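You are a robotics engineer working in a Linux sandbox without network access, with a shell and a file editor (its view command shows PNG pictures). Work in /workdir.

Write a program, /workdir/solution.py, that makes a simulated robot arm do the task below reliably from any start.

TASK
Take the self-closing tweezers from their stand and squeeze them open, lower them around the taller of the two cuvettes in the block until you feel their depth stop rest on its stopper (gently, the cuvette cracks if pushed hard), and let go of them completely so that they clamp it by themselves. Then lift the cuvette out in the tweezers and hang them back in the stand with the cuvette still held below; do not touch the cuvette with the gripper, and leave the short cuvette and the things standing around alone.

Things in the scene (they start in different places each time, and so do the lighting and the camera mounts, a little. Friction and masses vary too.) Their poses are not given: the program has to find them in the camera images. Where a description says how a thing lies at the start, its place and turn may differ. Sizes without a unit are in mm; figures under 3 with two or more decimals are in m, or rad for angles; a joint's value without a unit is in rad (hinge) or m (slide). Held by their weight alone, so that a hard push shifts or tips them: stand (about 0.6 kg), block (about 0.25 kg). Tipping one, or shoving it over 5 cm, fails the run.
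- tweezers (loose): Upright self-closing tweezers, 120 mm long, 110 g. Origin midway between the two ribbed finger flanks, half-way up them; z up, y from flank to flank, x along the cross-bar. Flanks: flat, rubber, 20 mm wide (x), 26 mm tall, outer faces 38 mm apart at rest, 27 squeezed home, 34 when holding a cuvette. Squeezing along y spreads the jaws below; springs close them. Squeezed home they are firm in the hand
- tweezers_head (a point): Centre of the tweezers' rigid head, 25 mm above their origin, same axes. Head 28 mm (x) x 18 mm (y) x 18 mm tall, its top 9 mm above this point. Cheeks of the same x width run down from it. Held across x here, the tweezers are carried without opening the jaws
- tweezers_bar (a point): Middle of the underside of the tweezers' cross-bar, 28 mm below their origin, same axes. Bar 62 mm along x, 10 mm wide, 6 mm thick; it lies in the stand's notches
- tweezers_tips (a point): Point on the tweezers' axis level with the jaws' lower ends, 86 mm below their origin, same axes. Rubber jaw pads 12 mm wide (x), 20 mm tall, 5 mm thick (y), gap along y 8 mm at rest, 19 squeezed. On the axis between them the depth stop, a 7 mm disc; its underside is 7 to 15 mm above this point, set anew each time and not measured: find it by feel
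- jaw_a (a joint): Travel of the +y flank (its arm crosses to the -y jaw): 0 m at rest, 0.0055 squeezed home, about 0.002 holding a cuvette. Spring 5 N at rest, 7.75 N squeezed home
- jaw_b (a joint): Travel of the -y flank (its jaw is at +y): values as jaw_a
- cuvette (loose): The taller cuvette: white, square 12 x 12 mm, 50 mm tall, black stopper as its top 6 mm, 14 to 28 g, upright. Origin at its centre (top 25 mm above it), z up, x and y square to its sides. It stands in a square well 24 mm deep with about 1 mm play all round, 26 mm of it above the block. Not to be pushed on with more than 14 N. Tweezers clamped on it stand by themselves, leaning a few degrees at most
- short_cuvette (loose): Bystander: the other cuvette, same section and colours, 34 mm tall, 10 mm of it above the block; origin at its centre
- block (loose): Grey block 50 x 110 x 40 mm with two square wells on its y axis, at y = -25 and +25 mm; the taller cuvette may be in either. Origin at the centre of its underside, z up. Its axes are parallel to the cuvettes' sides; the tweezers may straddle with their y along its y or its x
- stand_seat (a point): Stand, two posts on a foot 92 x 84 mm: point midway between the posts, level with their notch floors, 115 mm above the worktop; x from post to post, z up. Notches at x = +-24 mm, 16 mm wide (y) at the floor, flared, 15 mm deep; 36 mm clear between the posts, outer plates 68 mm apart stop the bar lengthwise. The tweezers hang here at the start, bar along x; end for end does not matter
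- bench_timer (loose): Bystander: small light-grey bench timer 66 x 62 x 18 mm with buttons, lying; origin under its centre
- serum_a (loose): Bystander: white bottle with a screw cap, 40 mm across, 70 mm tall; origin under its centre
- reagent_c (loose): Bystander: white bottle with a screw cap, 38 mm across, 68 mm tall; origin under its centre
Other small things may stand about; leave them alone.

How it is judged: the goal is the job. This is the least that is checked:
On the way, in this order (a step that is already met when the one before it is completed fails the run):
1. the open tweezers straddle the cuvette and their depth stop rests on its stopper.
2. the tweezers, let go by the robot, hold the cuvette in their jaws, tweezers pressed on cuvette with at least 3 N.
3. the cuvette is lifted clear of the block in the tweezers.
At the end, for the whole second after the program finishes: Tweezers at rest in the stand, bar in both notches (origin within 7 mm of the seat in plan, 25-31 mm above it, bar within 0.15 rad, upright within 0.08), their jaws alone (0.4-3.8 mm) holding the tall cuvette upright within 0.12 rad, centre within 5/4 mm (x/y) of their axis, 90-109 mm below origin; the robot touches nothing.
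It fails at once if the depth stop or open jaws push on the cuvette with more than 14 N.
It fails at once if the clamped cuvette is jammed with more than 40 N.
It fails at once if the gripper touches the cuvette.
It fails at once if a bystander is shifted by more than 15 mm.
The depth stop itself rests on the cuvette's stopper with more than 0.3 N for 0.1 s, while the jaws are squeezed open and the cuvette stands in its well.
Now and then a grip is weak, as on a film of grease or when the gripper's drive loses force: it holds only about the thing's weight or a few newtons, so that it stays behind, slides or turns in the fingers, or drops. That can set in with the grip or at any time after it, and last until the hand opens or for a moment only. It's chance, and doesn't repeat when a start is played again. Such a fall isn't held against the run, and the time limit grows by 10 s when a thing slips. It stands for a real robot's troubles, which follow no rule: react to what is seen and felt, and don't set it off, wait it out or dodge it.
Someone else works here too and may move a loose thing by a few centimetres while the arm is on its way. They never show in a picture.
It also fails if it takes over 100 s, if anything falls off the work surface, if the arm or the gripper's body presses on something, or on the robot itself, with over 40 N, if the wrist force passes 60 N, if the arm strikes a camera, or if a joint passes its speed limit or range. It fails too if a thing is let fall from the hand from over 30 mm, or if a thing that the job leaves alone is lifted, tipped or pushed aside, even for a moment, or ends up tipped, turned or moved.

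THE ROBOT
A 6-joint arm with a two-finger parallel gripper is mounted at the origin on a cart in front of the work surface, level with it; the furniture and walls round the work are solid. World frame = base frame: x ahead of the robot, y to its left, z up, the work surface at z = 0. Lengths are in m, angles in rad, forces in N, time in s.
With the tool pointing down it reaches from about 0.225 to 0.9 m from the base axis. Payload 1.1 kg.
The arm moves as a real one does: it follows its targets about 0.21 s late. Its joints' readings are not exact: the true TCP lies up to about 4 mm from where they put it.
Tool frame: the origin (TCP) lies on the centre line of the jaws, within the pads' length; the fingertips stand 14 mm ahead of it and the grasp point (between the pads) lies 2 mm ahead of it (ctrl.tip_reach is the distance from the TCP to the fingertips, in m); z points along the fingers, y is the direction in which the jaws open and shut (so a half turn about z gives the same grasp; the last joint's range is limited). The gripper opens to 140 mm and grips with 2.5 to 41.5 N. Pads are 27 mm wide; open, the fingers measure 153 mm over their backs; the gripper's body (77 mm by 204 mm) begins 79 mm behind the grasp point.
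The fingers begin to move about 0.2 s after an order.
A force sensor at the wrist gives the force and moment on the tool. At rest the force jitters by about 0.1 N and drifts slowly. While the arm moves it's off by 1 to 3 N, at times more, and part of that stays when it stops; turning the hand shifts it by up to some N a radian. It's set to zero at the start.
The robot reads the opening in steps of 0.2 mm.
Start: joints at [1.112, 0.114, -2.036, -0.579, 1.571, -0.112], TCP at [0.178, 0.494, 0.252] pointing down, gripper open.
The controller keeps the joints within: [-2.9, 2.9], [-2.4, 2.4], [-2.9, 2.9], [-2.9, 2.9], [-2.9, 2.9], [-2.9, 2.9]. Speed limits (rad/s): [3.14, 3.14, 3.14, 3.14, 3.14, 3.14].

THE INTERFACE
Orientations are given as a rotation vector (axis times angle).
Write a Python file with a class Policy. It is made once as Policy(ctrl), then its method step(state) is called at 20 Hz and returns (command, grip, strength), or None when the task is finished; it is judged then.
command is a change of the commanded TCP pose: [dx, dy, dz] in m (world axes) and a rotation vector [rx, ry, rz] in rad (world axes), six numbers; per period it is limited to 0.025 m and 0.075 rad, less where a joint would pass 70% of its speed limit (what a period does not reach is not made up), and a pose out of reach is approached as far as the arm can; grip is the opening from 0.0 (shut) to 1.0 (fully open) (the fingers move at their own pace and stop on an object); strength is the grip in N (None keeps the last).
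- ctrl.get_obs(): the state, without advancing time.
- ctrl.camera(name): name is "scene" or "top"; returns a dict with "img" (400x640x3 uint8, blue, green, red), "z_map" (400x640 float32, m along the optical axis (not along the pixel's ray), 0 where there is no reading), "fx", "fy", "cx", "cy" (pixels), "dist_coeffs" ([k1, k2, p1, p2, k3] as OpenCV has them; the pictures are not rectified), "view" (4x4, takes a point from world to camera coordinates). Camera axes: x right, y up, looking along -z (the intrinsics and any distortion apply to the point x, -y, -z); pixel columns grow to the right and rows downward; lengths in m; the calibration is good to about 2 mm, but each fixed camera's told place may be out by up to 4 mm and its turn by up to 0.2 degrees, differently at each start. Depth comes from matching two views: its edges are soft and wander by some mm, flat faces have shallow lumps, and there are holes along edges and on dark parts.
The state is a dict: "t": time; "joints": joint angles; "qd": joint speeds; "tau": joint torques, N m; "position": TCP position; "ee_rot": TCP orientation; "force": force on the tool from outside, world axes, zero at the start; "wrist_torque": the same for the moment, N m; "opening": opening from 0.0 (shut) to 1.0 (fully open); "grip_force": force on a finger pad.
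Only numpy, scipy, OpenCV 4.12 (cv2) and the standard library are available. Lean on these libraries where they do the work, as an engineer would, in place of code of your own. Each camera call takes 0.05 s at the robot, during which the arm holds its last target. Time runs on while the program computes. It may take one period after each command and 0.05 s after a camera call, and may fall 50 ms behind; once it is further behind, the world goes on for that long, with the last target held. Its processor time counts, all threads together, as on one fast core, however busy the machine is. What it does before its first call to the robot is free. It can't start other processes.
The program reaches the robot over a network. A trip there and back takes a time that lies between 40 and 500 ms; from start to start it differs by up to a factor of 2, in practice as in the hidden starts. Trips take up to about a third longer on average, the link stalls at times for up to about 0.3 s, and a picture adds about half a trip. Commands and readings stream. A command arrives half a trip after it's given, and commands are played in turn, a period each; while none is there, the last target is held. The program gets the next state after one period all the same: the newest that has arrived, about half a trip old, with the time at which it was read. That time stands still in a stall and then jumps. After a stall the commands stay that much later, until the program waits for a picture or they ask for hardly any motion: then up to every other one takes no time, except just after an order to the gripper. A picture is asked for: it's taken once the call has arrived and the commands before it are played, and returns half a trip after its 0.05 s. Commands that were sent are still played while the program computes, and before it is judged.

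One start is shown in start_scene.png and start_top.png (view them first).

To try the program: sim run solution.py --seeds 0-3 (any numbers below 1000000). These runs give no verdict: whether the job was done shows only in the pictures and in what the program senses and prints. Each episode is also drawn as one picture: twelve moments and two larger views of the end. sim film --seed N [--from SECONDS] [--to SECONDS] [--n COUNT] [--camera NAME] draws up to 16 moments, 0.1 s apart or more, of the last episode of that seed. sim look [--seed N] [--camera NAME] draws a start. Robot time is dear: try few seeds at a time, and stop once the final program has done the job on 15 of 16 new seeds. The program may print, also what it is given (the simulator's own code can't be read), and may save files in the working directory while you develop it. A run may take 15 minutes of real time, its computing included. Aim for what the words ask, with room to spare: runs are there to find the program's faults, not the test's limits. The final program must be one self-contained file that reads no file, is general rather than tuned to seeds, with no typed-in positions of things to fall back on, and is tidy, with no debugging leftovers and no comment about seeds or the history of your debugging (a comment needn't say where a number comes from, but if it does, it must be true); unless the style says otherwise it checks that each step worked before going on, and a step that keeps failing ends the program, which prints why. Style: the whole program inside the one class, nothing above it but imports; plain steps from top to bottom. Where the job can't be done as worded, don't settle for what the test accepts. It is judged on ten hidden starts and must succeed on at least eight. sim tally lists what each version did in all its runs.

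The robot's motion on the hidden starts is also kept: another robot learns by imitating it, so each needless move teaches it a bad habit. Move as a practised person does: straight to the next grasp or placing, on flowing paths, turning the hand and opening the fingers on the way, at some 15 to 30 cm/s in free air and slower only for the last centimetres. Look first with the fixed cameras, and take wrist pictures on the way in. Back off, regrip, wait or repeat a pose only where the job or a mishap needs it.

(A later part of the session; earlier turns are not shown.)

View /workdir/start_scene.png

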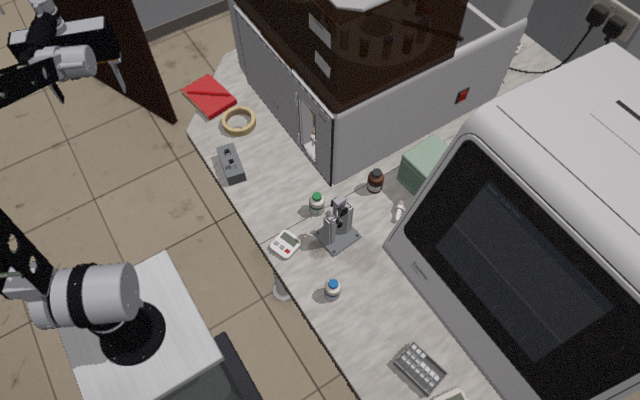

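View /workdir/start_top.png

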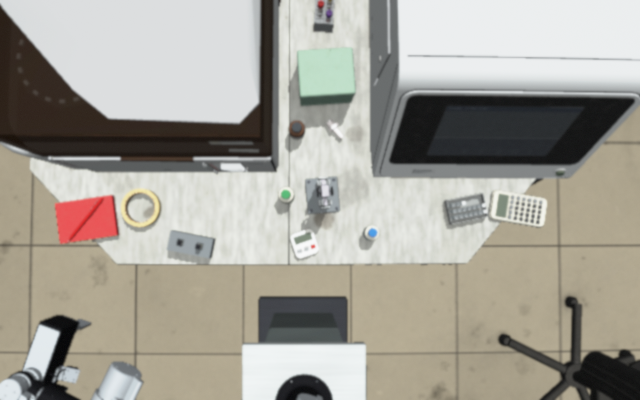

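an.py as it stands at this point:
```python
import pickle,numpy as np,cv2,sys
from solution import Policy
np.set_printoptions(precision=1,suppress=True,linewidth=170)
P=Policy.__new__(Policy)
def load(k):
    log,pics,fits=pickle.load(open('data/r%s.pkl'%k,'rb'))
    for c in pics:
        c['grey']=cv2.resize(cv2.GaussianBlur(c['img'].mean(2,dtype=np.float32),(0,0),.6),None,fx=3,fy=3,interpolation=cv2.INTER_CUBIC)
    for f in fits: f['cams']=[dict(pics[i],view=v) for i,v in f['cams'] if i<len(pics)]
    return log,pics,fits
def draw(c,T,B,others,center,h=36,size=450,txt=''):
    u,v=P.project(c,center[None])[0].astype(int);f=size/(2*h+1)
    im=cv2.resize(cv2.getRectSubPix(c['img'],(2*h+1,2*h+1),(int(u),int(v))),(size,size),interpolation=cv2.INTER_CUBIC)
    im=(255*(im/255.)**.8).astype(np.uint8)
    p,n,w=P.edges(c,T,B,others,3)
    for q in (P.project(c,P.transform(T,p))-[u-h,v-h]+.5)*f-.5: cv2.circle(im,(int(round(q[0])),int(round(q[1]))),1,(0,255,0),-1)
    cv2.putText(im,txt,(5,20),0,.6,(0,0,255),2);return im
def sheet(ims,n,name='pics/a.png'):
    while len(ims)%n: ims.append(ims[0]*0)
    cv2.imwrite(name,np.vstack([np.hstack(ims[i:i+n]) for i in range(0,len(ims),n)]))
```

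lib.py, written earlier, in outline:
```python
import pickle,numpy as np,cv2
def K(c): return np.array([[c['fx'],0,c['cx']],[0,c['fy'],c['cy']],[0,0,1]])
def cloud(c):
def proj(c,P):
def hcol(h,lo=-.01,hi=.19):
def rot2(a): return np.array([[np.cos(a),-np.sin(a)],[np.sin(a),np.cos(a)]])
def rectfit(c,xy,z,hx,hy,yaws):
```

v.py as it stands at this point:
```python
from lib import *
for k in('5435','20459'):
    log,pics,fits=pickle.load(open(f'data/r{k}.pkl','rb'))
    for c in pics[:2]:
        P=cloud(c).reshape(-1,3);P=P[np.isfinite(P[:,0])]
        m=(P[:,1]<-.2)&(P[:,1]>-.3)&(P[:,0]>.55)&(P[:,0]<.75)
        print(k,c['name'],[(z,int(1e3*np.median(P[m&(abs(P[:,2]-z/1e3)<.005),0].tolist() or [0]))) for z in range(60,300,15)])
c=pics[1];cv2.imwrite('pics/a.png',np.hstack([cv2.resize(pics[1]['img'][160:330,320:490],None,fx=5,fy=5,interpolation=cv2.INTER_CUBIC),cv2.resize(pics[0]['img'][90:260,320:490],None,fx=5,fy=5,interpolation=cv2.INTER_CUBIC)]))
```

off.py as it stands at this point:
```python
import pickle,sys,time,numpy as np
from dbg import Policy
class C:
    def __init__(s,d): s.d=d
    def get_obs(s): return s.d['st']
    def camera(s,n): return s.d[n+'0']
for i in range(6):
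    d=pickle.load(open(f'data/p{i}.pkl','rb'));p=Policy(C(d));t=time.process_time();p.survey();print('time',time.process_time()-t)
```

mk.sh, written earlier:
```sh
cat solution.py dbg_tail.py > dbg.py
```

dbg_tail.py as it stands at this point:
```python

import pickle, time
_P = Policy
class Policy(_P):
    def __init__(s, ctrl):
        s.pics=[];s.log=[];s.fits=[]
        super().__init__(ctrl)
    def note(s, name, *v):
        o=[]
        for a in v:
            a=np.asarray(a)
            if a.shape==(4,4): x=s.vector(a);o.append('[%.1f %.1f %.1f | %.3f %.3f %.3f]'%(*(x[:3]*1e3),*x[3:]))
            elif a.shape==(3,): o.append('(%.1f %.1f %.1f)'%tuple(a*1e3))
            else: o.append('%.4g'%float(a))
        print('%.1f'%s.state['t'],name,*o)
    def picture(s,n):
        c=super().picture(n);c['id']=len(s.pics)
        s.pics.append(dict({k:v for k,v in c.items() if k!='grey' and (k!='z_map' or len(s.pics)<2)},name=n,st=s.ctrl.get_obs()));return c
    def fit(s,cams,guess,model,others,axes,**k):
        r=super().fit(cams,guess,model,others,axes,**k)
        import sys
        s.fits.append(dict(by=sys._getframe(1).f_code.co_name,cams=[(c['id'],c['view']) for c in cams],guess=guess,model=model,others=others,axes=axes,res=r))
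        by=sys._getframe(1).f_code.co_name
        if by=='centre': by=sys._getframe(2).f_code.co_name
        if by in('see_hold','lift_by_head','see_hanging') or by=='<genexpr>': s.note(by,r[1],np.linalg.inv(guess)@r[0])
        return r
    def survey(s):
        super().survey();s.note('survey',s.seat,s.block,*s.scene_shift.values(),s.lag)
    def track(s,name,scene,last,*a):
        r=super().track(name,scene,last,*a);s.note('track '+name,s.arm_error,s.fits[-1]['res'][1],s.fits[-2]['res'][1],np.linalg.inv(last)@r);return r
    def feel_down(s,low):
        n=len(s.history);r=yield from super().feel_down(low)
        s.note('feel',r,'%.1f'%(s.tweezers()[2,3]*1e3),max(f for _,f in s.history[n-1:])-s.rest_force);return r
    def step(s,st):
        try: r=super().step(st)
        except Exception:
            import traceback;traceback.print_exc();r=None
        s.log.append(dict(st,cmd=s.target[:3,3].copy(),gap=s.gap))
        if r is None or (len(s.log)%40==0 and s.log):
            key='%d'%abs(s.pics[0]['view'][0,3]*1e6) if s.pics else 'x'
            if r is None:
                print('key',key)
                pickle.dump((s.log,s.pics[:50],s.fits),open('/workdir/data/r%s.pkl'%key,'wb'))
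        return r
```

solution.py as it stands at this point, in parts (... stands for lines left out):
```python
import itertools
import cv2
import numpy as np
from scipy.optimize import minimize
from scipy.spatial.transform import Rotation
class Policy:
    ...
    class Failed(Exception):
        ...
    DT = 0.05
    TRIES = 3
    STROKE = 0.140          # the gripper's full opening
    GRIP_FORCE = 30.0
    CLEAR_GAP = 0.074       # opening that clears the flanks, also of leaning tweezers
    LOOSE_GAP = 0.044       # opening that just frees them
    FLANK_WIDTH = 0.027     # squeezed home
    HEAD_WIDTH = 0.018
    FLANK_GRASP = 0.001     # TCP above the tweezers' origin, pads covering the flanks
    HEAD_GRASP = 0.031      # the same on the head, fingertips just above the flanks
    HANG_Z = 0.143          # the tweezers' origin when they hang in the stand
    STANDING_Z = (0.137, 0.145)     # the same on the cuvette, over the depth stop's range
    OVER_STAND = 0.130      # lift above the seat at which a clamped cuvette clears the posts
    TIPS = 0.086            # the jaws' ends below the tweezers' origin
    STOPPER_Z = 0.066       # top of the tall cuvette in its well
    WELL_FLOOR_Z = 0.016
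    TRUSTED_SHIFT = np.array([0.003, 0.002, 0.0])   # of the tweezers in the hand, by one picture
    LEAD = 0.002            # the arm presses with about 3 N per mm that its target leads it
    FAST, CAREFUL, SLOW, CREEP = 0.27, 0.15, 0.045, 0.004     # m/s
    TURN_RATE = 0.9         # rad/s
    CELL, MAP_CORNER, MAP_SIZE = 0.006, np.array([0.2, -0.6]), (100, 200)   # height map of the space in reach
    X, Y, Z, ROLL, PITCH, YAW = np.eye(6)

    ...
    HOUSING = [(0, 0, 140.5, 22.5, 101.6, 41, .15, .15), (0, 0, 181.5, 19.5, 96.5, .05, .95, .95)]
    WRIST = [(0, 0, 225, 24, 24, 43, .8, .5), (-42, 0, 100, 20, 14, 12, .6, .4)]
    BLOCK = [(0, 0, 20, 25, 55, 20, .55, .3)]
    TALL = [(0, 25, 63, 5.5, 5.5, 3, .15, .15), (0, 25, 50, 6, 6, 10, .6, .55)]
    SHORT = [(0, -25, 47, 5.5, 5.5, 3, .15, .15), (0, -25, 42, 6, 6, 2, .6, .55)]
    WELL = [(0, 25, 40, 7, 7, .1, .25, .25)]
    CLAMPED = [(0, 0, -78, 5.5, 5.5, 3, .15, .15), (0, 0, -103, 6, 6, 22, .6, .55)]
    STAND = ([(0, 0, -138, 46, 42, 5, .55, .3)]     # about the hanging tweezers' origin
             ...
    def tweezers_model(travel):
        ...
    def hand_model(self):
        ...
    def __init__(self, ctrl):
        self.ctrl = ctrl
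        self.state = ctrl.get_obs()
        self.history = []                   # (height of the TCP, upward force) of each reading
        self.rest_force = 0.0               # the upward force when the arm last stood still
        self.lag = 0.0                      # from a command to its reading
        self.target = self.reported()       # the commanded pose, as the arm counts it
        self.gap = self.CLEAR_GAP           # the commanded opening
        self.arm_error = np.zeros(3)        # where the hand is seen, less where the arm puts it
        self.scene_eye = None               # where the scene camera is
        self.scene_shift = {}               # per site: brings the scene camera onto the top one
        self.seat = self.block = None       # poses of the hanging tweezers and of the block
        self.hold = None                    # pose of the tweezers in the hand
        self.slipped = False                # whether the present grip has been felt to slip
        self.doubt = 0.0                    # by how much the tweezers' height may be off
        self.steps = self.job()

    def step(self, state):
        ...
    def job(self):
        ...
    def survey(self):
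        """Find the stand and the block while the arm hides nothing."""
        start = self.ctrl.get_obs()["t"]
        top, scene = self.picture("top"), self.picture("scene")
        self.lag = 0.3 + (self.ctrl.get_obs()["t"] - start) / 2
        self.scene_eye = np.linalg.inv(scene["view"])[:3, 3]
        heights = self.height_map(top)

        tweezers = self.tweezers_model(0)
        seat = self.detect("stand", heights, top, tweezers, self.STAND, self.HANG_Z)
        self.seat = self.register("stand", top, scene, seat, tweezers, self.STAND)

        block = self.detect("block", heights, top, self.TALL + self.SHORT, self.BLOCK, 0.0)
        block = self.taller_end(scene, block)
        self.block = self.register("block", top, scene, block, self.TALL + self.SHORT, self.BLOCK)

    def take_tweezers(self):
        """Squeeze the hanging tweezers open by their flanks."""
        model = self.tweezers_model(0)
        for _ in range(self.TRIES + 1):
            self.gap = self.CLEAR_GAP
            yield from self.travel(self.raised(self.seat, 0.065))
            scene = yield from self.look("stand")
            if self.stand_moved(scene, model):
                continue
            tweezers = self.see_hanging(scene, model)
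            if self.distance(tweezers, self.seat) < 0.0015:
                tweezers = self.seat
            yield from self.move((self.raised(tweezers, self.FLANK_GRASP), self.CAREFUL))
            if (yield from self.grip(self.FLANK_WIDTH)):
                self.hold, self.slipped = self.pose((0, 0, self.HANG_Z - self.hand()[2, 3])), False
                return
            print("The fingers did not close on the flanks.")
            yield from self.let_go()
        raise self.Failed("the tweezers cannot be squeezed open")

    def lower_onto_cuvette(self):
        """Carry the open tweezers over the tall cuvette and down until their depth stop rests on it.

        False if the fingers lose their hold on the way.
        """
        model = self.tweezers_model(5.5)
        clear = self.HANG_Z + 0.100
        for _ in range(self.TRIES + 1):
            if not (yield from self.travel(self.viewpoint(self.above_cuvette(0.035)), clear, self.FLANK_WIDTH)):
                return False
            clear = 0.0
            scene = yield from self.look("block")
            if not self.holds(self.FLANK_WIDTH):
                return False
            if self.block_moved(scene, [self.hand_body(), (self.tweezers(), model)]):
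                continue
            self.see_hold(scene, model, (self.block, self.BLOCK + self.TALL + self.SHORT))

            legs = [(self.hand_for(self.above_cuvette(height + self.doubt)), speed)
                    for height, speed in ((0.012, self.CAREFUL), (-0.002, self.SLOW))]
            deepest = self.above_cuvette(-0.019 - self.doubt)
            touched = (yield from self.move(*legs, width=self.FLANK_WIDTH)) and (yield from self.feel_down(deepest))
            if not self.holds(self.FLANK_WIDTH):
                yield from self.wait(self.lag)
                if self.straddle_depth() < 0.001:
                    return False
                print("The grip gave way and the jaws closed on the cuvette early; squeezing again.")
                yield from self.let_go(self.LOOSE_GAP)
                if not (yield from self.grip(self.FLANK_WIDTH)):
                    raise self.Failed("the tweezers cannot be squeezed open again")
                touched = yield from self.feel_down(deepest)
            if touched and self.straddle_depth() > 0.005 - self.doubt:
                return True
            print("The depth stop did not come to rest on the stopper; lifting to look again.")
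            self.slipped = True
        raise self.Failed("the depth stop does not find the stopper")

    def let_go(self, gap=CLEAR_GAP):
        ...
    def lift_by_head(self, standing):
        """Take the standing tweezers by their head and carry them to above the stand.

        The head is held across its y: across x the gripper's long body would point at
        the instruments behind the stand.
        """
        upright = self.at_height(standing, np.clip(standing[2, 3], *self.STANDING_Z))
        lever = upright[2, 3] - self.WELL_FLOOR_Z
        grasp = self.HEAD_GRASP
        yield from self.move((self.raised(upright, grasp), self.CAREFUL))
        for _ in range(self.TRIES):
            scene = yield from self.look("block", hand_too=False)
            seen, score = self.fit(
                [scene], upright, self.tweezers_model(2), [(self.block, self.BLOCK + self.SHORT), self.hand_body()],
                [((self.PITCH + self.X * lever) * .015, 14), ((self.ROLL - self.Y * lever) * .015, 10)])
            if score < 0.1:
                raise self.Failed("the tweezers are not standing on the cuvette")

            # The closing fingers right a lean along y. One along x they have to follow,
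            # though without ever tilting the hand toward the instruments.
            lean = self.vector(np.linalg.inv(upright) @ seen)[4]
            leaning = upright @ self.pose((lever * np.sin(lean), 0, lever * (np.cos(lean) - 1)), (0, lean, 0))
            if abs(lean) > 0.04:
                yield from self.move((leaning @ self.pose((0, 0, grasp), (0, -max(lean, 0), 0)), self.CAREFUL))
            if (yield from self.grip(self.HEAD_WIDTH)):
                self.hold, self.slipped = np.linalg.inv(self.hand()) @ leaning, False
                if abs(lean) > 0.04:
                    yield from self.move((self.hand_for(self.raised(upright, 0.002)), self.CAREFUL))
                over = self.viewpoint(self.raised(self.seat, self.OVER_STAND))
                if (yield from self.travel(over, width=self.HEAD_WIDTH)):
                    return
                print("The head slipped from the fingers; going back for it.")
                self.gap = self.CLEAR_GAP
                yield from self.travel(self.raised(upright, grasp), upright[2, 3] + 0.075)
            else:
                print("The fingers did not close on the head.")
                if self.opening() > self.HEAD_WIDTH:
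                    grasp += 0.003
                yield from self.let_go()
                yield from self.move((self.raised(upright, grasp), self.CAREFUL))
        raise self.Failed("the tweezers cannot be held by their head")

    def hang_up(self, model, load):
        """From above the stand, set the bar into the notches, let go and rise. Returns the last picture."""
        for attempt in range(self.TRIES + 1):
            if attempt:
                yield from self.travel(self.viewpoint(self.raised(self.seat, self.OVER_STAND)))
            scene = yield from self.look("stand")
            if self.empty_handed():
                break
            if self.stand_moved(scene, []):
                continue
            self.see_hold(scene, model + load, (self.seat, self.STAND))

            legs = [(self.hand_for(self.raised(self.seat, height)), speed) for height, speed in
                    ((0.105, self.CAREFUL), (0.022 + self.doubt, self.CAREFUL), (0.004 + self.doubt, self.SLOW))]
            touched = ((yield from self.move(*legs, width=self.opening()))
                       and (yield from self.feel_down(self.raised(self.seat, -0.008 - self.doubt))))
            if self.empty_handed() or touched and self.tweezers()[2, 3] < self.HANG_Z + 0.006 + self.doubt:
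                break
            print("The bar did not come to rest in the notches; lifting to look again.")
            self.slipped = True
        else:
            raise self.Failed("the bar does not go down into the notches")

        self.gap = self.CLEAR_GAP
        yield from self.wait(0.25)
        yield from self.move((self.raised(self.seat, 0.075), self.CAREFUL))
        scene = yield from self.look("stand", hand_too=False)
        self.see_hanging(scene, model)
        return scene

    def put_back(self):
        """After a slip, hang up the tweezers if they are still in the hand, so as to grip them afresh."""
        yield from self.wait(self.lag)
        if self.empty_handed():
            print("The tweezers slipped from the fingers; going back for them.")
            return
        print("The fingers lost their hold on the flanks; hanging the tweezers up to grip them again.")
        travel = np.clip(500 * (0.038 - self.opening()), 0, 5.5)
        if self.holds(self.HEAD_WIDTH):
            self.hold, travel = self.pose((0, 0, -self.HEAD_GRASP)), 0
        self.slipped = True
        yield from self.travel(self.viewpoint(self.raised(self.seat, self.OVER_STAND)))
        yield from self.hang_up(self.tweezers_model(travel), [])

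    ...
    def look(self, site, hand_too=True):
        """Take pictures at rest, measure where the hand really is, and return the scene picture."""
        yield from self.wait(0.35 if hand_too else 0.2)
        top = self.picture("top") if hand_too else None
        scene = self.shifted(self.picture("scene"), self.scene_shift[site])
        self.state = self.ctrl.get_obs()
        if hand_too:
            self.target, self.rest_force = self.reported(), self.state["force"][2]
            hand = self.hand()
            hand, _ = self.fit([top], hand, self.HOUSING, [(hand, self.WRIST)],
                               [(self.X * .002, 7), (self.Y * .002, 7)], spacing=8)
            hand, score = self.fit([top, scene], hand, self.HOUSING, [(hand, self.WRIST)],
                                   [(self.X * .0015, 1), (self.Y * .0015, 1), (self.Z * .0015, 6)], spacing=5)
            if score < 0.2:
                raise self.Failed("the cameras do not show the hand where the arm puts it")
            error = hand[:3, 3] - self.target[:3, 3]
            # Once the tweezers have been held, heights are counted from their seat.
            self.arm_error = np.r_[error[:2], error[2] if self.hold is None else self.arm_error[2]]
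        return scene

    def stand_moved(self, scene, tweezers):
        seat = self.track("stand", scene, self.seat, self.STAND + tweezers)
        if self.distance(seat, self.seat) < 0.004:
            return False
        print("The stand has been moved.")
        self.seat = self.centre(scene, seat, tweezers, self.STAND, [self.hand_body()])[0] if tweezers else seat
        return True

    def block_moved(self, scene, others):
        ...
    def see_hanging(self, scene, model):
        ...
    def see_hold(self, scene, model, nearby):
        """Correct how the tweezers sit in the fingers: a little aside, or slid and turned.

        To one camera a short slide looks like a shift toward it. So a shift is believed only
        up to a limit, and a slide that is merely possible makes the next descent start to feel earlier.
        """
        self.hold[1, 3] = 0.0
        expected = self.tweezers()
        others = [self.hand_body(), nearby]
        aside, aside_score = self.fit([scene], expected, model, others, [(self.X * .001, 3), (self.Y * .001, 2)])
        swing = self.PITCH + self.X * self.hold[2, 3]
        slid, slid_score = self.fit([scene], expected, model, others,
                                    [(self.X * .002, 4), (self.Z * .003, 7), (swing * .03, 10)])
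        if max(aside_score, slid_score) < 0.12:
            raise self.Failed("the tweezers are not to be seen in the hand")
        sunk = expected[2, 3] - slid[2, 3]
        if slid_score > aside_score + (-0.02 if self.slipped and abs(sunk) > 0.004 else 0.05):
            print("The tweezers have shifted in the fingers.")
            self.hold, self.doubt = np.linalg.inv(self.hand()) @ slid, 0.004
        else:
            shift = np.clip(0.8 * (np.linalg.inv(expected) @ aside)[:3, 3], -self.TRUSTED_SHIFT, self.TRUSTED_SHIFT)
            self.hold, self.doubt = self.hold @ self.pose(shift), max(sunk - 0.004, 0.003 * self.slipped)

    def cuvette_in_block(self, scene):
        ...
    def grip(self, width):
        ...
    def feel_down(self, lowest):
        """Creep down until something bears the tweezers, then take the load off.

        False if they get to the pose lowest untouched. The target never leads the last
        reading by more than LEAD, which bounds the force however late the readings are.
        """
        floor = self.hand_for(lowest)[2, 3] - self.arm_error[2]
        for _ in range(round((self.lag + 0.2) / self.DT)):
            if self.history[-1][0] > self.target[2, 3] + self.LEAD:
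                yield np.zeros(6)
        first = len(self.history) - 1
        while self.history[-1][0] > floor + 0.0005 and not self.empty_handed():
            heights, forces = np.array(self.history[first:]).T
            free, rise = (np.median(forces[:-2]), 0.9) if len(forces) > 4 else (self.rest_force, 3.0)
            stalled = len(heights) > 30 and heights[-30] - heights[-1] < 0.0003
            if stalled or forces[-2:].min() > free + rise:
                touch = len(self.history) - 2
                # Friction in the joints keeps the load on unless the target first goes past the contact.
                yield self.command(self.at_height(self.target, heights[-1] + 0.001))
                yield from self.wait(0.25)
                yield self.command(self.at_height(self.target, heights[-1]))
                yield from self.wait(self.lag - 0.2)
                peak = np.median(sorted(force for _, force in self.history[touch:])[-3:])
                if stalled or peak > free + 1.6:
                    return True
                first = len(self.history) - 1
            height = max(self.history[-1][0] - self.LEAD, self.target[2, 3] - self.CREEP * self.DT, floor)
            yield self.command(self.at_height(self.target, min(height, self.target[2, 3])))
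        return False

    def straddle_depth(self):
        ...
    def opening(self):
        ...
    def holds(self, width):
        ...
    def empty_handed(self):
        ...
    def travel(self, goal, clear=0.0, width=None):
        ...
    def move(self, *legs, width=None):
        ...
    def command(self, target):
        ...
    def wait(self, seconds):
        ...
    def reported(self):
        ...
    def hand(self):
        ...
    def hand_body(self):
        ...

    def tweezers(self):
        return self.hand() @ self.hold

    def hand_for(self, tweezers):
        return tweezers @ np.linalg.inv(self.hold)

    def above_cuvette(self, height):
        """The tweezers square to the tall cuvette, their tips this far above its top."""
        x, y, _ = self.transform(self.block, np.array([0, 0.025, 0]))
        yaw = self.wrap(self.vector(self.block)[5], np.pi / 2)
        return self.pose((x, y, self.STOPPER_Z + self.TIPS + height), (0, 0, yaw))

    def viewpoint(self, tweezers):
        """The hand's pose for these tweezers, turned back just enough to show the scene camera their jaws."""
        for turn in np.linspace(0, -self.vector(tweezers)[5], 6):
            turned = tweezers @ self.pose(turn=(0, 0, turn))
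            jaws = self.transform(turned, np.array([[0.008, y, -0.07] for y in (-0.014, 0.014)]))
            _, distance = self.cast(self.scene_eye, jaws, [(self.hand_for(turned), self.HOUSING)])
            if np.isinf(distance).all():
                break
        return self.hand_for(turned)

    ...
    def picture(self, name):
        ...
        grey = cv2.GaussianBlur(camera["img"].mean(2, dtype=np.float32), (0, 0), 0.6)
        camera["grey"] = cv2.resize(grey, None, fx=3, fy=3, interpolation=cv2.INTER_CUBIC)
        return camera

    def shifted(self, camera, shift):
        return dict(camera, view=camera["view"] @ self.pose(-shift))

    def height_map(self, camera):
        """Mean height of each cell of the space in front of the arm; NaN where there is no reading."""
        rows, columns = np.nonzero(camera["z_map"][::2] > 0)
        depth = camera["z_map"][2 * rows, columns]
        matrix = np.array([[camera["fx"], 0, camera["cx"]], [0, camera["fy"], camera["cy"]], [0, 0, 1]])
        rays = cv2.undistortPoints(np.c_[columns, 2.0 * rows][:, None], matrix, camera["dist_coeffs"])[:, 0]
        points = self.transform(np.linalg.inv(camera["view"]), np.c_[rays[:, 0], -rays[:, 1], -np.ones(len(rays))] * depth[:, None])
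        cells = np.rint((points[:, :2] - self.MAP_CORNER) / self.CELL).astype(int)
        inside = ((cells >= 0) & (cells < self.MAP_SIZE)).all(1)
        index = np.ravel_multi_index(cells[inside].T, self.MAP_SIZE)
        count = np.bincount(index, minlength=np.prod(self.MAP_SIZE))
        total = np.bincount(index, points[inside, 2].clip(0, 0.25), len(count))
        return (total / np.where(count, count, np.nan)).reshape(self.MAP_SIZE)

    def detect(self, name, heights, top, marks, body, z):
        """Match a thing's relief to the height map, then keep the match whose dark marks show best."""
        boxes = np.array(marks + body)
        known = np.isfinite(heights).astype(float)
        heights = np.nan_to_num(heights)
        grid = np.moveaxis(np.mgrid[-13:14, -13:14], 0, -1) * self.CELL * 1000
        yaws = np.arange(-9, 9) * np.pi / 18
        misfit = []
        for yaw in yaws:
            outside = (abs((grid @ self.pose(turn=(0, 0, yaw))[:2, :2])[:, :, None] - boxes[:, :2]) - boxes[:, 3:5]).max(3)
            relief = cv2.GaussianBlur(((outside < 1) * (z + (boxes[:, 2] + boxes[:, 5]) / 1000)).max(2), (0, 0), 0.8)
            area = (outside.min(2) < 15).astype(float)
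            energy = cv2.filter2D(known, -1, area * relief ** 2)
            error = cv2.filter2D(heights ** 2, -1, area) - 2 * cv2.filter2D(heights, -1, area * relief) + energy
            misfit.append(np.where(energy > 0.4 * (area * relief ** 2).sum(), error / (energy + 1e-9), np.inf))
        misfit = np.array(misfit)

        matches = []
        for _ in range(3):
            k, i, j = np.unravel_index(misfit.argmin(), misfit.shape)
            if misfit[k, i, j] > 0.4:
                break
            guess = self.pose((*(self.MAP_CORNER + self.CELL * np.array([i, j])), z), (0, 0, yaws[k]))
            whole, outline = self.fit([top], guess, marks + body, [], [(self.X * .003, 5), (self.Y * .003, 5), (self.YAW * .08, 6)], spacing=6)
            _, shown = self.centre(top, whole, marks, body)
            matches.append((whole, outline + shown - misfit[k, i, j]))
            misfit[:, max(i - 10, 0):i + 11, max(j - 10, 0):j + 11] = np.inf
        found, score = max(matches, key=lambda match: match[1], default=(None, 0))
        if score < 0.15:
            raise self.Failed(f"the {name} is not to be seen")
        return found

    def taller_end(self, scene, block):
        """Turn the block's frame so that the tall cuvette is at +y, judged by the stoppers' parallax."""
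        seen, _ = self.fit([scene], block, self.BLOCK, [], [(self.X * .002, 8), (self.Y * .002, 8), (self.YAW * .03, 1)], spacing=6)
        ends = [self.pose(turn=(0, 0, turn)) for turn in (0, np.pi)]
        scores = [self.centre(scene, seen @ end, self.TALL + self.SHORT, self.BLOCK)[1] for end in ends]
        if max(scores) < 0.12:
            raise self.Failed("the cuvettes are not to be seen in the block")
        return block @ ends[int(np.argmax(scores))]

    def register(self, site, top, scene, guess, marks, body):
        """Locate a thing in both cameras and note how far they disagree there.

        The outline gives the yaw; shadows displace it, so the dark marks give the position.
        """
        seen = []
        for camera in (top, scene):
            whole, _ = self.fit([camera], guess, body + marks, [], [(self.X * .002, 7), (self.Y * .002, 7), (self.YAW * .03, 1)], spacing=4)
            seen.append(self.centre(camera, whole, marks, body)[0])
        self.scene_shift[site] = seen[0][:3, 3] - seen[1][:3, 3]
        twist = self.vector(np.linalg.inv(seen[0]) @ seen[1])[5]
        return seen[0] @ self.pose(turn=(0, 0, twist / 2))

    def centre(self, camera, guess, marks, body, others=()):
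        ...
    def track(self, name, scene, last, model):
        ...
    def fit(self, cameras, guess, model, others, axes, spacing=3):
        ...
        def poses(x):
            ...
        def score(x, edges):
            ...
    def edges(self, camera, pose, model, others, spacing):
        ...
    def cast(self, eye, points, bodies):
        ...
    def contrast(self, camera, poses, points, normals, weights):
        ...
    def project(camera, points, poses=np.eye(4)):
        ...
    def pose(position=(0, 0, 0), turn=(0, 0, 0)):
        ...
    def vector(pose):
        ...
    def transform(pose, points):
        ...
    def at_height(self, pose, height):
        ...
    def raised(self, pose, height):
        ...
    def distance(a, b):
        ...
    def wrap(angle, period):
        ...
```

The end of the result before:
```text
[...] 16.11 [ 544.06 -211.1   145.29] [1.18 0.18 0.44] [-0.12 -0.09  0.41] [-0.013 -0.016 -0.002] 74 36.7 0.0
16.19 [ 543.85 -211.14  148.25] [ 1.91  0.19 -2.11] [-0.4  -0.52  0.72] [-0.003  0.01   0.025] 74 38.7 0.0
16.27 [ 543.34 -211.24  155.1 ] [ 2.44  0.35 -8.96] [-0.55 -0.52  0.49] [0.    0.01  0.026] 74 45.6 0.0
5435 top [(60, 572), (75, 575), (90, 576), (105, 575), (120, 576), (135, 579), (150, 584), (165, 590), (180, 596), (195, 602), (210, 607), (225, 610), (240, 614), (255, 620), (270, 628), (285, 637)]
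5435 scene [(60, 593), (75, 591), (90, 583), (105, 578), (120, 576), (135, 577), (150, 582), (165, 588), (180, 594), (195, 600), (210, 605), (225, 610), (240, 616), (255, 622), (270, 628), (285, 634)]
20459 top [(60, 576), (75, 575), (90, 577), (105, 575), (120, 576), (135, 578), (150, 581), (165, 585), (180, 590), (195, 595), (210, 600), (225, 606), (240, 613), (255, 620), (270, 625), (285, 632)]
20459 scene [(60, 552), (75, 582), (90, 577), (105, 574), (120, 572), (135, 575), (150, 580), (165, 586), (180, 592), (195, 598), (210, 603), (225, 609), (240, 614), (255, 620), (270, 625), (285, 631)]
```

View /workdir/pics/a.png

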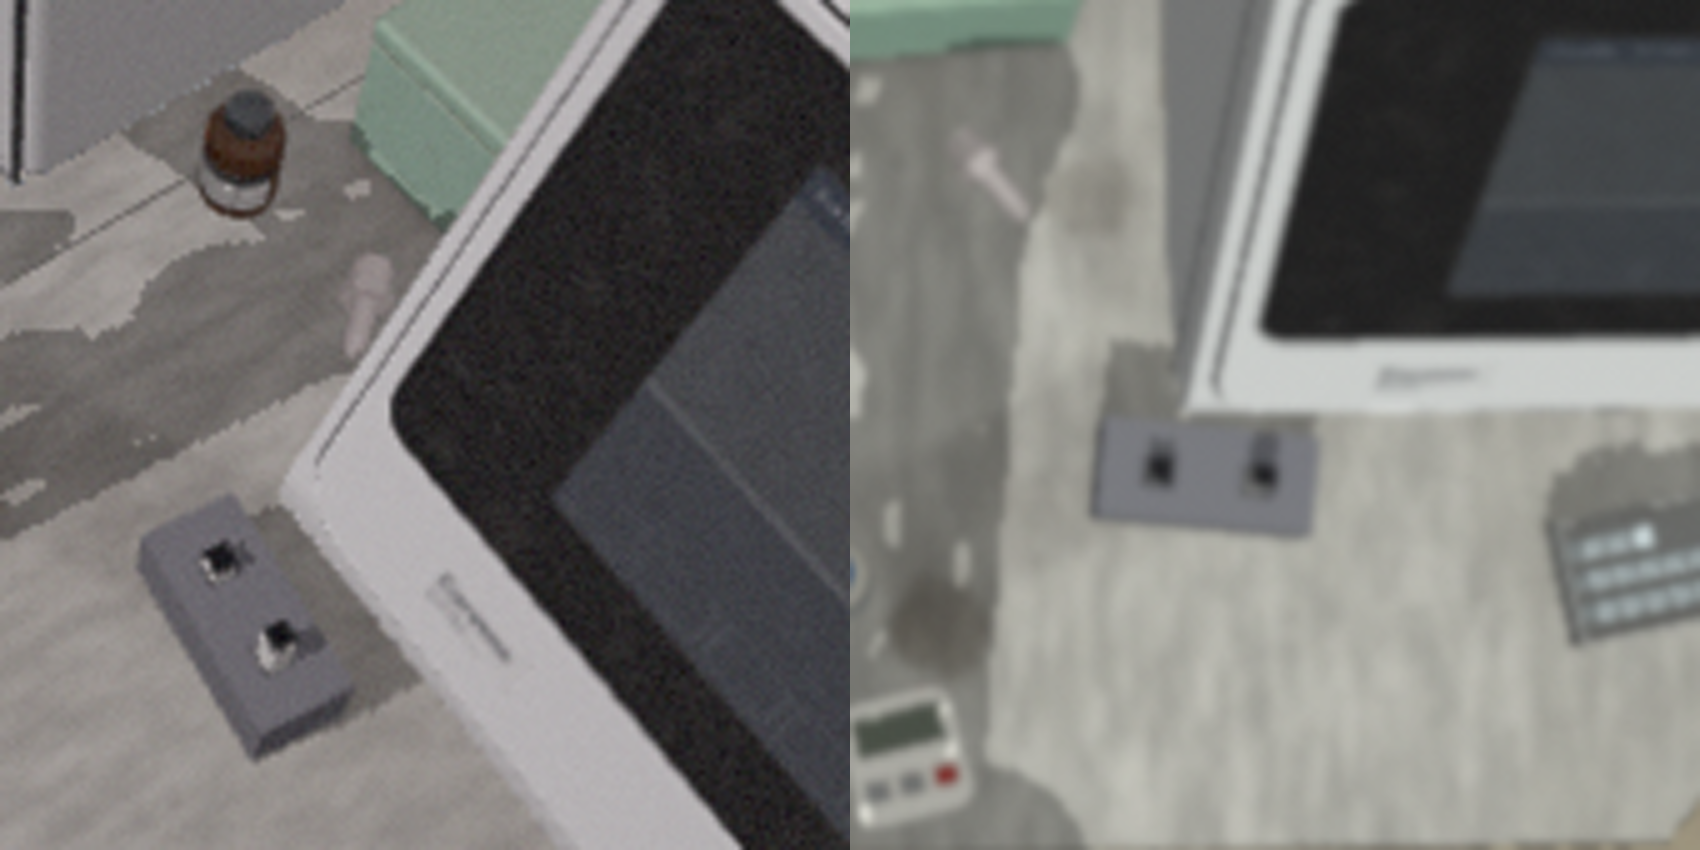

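```bash
cd /workdir; cat > v.py <<'E'
from an import *
import lib,glob
np.set_printoptions(precision=1,suppress=True,linewidth=170)
for fn in sorted(glob.glob('data/r*.pkl')):
    log,pics,fits=pickle.load(open(fn,'rb'))
    Q=lib.cloud(pics[0]).reshape(-1,3);Q=Q[np.isfinite(Q[:,0])];Q=Q[(abs(Q[:,2]-.115)<.025)&(Q[:,0]>.55)&(Q[:,0]<.62)]
    o=[]
    for y in(-.14,-.15,-.16,-.17,-.18,-.2,-.23,-.26,.1,.2,.25):
        x=Q[abs(Q[:,1]-y)<.012,0]*1e3;o.append('%5.0f/%-2d'%(np.percentile(x,25) if len(x) else 0,len(x)))
    print(fn[6:-4].ljust(6),*o)
log,pics=pickle.load(open('data/e0.pk','rb'))
ims=[]
for n in('over','in'):
    c=pics[n]['scene'];c['grey']=cv2.resize(cv2.GaussianBlur(c['img'].mean(2,dtype=np.float32),(0,0),.6),None,fx=3,fy=3,interpolation=cv2.INTER_CUBIC)
    H=P.pose(pics[n]['st']['position']+[.001,.003,0],pics[n]['st']['ee_rot'])@P.pose(turn=(np.pi,0,0));TW=P.tweezers_model(2)
    T=P.fit([c],H@P.pose((-.019,0,-.028),(0,-.15,0)),TW,[(H,P.HOUSING)],[(P.X*.001,4),(P.Y*.001,3),(P.PITCH*.015,5)])[0]
    C,s=P.fit([c],T,P.CLAMPED[1:],[(T,TW)],[(P.X*.001,5),((P.PITCH+P.X*.103)*.02,8)])
    print(P.vector(np.linalg.inv(H)@T)*1e3,P.vector(np.linalg.inv(T)@C@P.pose((0,0,-.103)))*1e3,s)
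    ims.append(draw(c,T,TW+P.CLAMPED,[],P.transform(T,np.array([0,0,-.06])),26,600))
sheet(ims,2)
E
python3 v.py
```

View /workdir/pics/a.png

```text
14955      0/0      0/0    581/56   577/67   574/30   575/22   577/34   580/23   587/12   595/2    584/3 
17610      0/0      0/0    589/1    577/36   576/50   571/22   572/25   573/34   584/21   589/11   585/22
18238      0/0      0/0    581/52   576/68   573/36   572/26   574/25   574/27   588/20   588/15   588/19
20459      0/0      0/0    585/40   581/55   579/62   578/40   577/24   577/35   586/8    601/7    588/9 
20732      0/0      0/0    595/11   582/39   578/50   577/30   579/24   575/20   593/22   593/17   591/19
2266       0/0      0/0    584/46   575/66   573/79   573/28   574/20   571/26   584/20   591/13   587/19
24669      0/0      0/0    595/35   582/59   575/69   570/21   575/27   571/32   588/19   586/15   586/11
24762      0/0    602/16   583/41   582/54   581/32   582/34   576/28   574/19   591/25   595/9    589/21
2605       0/0      0/0    600/35   592/55   589/67   582/30   581/42   583/39   597/8    599/33   593/32
30086      0/0      0/0    584/57   577/73   575/87   575/41   579/42   576/43   594/8    593/14   590/16
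30774      0/0      0/0    584/28   577/46   574/47   572/24   573/43   575/38   588/21   594/32   591/14
35102      0/0      0/0    594/37   586/59   584/75   582/26   582/27   578/36   588/20   602/24   594/23
5435       0/0      0/0    587/40   584/55   581/41   579/29   576/41   577/41   587/19   600/4    588/20
6298       0/0    619/1    585/46   580/55   577/25   571/18   568/13   570/24   587/15   592/11   584/6 
9008       0/0      0/0    593/13   589/38   588/53   582/42   580/36   580/39   595/13   607/7    597/10
[ -19.4   -0.3  -28.1    0.  -163.9   -0. ] [  -2.5    0.  -103.     0.   -19.6    0. ] 0.40133183647475384
[ -19.2    0.6  -28.     0.  -162.    -0. ] [  -3.4   -0.  -101.3    0.   180.     0. ] 0.11125913768958841
```

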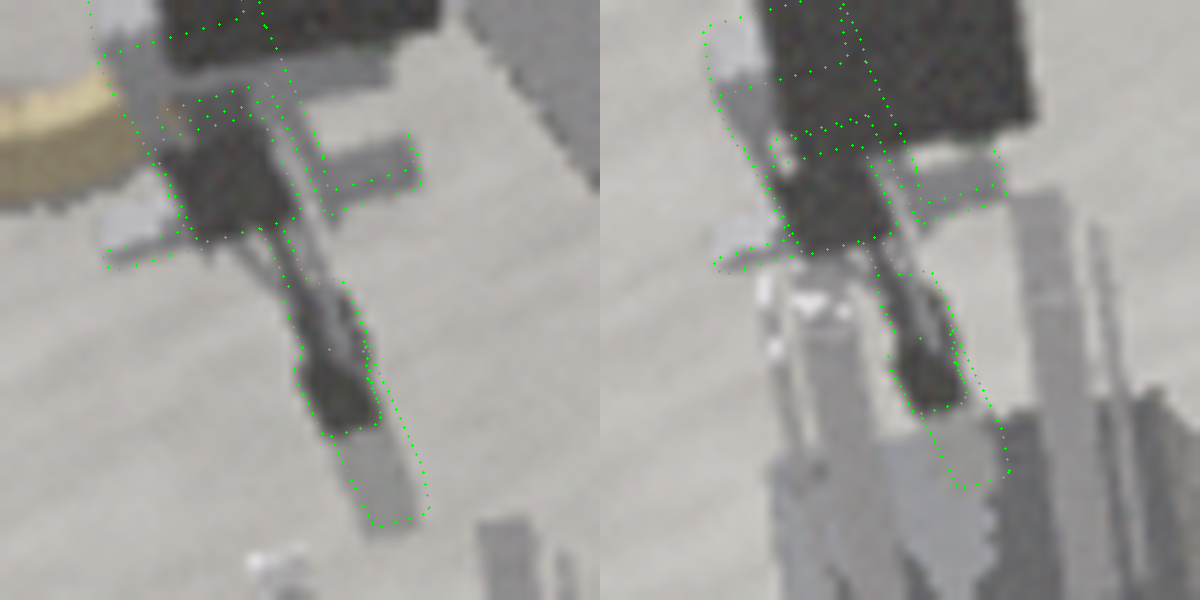

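```bash
cd /workdir; python3 - <<'E'
s=open('solution.py').read()
def rep(a,b):
    global s
    assert a in s,a
    s=s.replace(a,b)
# cloud
a=s.index('    def height_map(self'); b=s.index('        cells = np.rint')
s=s[:a]+'''    def cloud(self, camera):
        """World points of every other row of the depth picture."""
        rows, columns = np.nonzero(camera["z_map"][::2] > 0)
        matrix = np.array([[camera["fx"], 0, camera["cx"]], [0, camera["fy"], camera["cy"]], [0, 0, 1]])
        x, y = cv2.undistortPoints(np.c_[columns, 2.0 * rows][:, None], matrix, camera["dist_coeffs"])[:, 0].T
        points = np.c_[x, -y, -np.ones_like(x)] * camera["z_map"][2 * rows, columns, None]
        return self.transform(np.linalg.inv(camera["view"]), points)

    def room(self, pose, point):
        """Free distance from a point of this frame, along its x, to what the survey saw there."""
        x, y, z = (self.transform(np.linalg.inv(pose), self.surroundings) - point).T
        ahead = x[(abs(y) < 0.012) & (abs(z) < 0.02) & (abs(x - 0.01) < 0.04)]
        return np.percentile(ahead, 25) if len(ahead) > 8 else np.inf

    def height_map(self, points):
        """Mean height of each cell of the space in front of the arm; NaN where there is no reading."""
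'''+s[b:]
rep('''        heights = self.height_map(top)
''','''        points = self.cloud(top)
        heights = self.height_map(points)
''')
rep('''block, self.TALL + self.SHORT, self.BLOCK)

    def take''','''block, self.TALL + self.SHORT, self.BLOCK)

        # The hand leans back on the tweezers if a corner of its housing would come near an instrument.
        points = np.vstack([points, self.cloud(self.shifted(scene, self.scene_shift["block"]))])
        self.surroundings = points[(points[:, 2] > 0.09) & (points[:, 2] < 0.3)]
        room = min(self.room(tweezers, (0.0225, y, 0.1))
                   for tweezers in (self.seat, self.above_cuvette(-0.015)) for y in (-0.1, 0.1))
        self.lean_back = np.clip((0.012 - room) / 0.1, 0, 0.3)

    def take''')
rep('''        self.hold = None   ''','''        self.surroundings = None            # points on the tall things near the work
        self.lean_back = 0.0                # of the hand on the tweezers, to keep off an instrument
        self.hold = None   ''')
rep('self.travel(self.raised(self.seat, 0.065))','self.travel(self.raised(self.grasp(self.seat, self.FLANK_GRASP), 0.065))')
rep('(self.raised(tweezers, self.FLANK_GRASP), self.CAREFUL)','(self.grasp(tweezers, self.FLANK_GRASP), self.CAREFUL)')
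rep('''self.hold, self.slipped = self.pose((0, 0, self.HANG_Z - self.hand()[2, 3])), False''','''self.hold, self.slipped = np.linalg.inv(self.hand()) @ tweezers, False''')
rep('''        grasp = self.HEAD_GRASP
        yield from self.move((self.raised(upright, grasp), self.CAREFUL))''','''        height = self.HEAD_GRASP + 0.014 * self.lean_back
        yield from self.move((self.grasp(upright, height), self.CAREFUL))''')
rep('(leaning @ self.pose((0, 0, grasp), (0, -max(lean, 0), 0)), self.CAREFUL)','(self.grasp(leaning, height, max(lean, 0)), self.CAREFUL)')
rep('self.travel(self.raised(upright, grasp), ','self.travel(self.grasp(upright, height), ')
rep('grasp += 0.003','height += 0.003')
rep('self.move((self.raised(upright, grasp), ','self.move((self.grasp(upright, height), ')
rep('self.move((self.raised(self.seat, 0.075), self.CAREFUL))','self.move((self.raised(self.grasp(self.seat, 0.0), 0.075), self.CAREFUL))')
rep('self.hold, travel = self.pose((0, 0, -self.HEAD_GRASP)), 0','self.hold, travel = np.linalg.inv(self.grasp(np.eye(4), self.HEAD_GRASP)), 0')
a=s.index('    def above_cuvette(self'); b=s.index('    def viewpoint')
s=s[:a]+'''    def grasp(self, tweezers, height, more_lean=0.0):
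        """The hand's pose with its TCP this far up the tweezers' axis."""
        return tweezers @ self.pose((0, 0, height), (0, -self.lean_back - more_lean, 0))

    def above_cuvette(self, height, keep_off=0.0):
        """The tweezers square to the tall cuvette, their tips this far above its top.

        keep_off takes their bar back toward the robot, by a shift and a lean that the clamp tolerates.
        """
        x, y, _ = self.transform(self.block, np.array([0, 0.025, 0]))
        yaw = self.wrap(self.vector(self.block)[5], np.pi / 2)
        keep_off = np.clip(keep_off, 0, 0.0075)
        return (self.pose((x, y, self.STOPPER_Z + height), (0, 0, yaw))
                @ self.pose((-0.4 * keep_off, 0, 0), (0, -10 * keep_off, 0)) @ self.pose((0, 0, self.TIPS)))

'''+s[b:]
rep('''        clear = self.HANG_Z + 0.100
''','''        clear, margin = self.HANG_Z + 0.100, 0.008
''')
rep('''            legs = [(self.hand_for(self.above_cuvette(height + self.doubt)), speed)
''','''            room = self.room(self.above_cuvette(-0.011), self.BAR_END)
            legs = [(self.hand_for(self.above_cuvette(height + self.doubt, margin - room)), speed)
''')
rep('self.above_cuvette(-0.019 - self.doubt)','self.above_cuvette(-0.019 - self.doubt, margin - room)')
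rep('''            if touched and self.straddle_depth() > 0.005 - self.doubt:
                return True
            print("The depth stop did not come to rest on the stopper; lifting to look again.")
            self.slipped = True
''','''            if room < 0.02 and margin - room < 0.0075 and self.state["force"][0] < self.rest_force[0] - 1.5:
                print("The bar brushed the instrument behind the block; keeping further off.")
                margin = max(margin, room) + 0.004
            elif touched and self.straddle_depth() > 0.005 - self.doubt:
                return True
            else:
                print("The depth stop did not come to rest on the stopper; lifting to look again.")
                self.slipped = True
''')
rep('''        self.rest_force = 0.0               # the upward force when''','''        self.rest_force = np.zeros(3)       # the force when''')
rep('self.reported(), self.state["force"][2]','self.reported(), self.state["force"]')
rep('(self.rest_force, 3.0)','(self.rest_force[2], 3.0)')
rep('''    STOPPER_Z =''','''    BAR_END = (0.031, 0, -0.028)
    STOPPER_Z =''')
rep('np.array([0.003, 0.002, 0.0])','np.array([0.004, 0.002, 0.0])')
rep('np.clip(0.8 * (np','np.clip(0.9 * (np')
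rep('self.distance(seat, self.seat) < 0.004','self.distance(seat, self.seat) < 0.006')
# long lines
rep('''            outside = (abs((grid @ self.pose(turn=(0, 0, yaw))[:2, :2])[:, :, None] - boxes[:, :2]) - boxes[:, 3:5]).max(3)
''','''            turned = grid @ self.pose(turn=(0, 0, yaw))[:2, :2]
            outside = (abs(turned[:, :, None] - boxes[:, :2]) - boxes[:, 3:5]).max(3)
''')
rep('''marks + body, [], [(self.X * .003, 5)''','''marks + body, [],
                                      [(self.X * .003, 5)''')
rep('''self.BLOCK, [], [(self.X * .002, 8)''','''self.BLOCK, [],
                           [(self.X * .002, 8)''')
rep('''body + marks, [], [(self.X * .002, 7)''','''body + marks, [],
                                [(self.X * .002, 7)''')
open('solution.py','w').write(s)
t=open('dbg_tail.py').read()
t=t.replace('-s.rest_force)','-s.rest_force[2],s.state["force"][0]-s.rest_force[0])').replace("s.lag)","s.lag,s.lean_back,s.room(s.above_cuvette(-.011),s.BAR_END))")
open('dbg_tail.py','w').write(t)
E
sh mk.sh; cat > off.py <<'E'
import pickle,sys,time,glob,numpy as np
from solution import Policy
np.set_printoptions(precision=0,suppress=True,linewidth=170)
class C:
    def __init__(s,p): s.p=p
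    def get_obs(s): return s.p[0]['st']
    def camera(s,n): return s.p[n=='scene']
for fn in sorted(glob.glob('data/r*.pkl')):
    p=Policy(C(pickle.load(open(fn,'rb'))[1]));t=time.process_time();p.survey();t=time.process_time()-t
    o=[]
    for T in(p.seat,p.above_cuvette(-.015)):
        o.append([(int(1e3*p.transform(T,np.array([.0225,y,0]))[0]),int(1e3*min(.099,p.room(T,(.0225,y,.1))))) for y in(-.1,.1)])
    T=p.above_cuvette(-.011)
    print(fn[6:-4],p.seat[:2,3]*1e3,o[0],T[:2,3]*1e3,o[1],'bar %.1f'%(1e3*p.room(T,p.BAR_END)),'lean %.2f t %.2f'%(p.lean_back,t))
E
OMP_NUM_THREADS=1 OPENBLAS_NUM_THREADS=1 python3 off.py
```

```text
14955 [515. 183.] [(568, 22), (503, 99)] [ 511. -230.] [(557, 46), (506, 99)] bar 35.7 lean 0.00 t 0.45
17610 [442. -74.] [(465, 99), (462, 99)] [431. 156.] [(463, 99), (442, 99)] bar inf lean 0.00 t 0.36
18238 [418. 233.] [(426, 99), (454, 99)] [ 527. -175.] [(587, 27), (507, 99)] bar inf lean 0.00 t 0.37
20459 [460. 207.] [(458, 99), (505, 99)] [ 544. -211.] [(555, 99), (576, 99)] bar -6.0 lean 0.00 t 0.37
20732 [459. 275.] [(494, 99), (466, 99)] [ 416. -150.] [(472, 99), (401, 99)] bar inf lean 0.00 t 0.41
2266 [439. 126.] [(437, 99), (483, 99)] [ 481. -213.] [(459, 99), (543, 99)] bar inf lean 0.00 t 0.39
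24669 [453. 114.] [(449, 99), (499, 99)] [ 503. -236.] [(510, 99), (540, 99)] bar 37.5 lean 0.00 t 0.35
24762 [470. 261.] [(499, 99), (485, 99)] [ 459. -251.] [(486, 99), (477, 99)] bar inf lean 0.00 t 0.43
2605 [518. 262.] [(518, 99), (561, 30)] [ 451. -238.] [(473, 99), (473, 99)] bar inf lean 0.00 t 0.44
30086 [500.  90.] [(534, 99), (510, 99)] [ 392. -317.] [(418, 99), (410, 99)] bar inf lean 0.00 t 0.37
30774 [ 485. -194.] [(504, 99), (509, 99)] [419. 274.] [(432, 99), (449, 99)] bar inf lean 0.00 t 0.36
35102 [ 487. -134.] [(538, 99), (477, 99)] [409. 228.] [(461, 99), (399, 99)] bar inf lean 0.00 t 0.43
5435 [511. 163.] [(511, 99), (553, 32)] [ 543. -182.] [(570, 36), (561, 99)] bar 0.2 lean 0.00 t 0.36
6298 [417. 128.] [(428, 99), (449, 99)] [ 526. -164.] [(564, 42), (532, 99)] bar inf lean 0.00 t 0.36
9008 [ 440. -267.] [(437, 99), (486, 99)] [538. 273.] [(547, 99), (573, 15)] bar 22.1 lean 0.00 t 0.39
```

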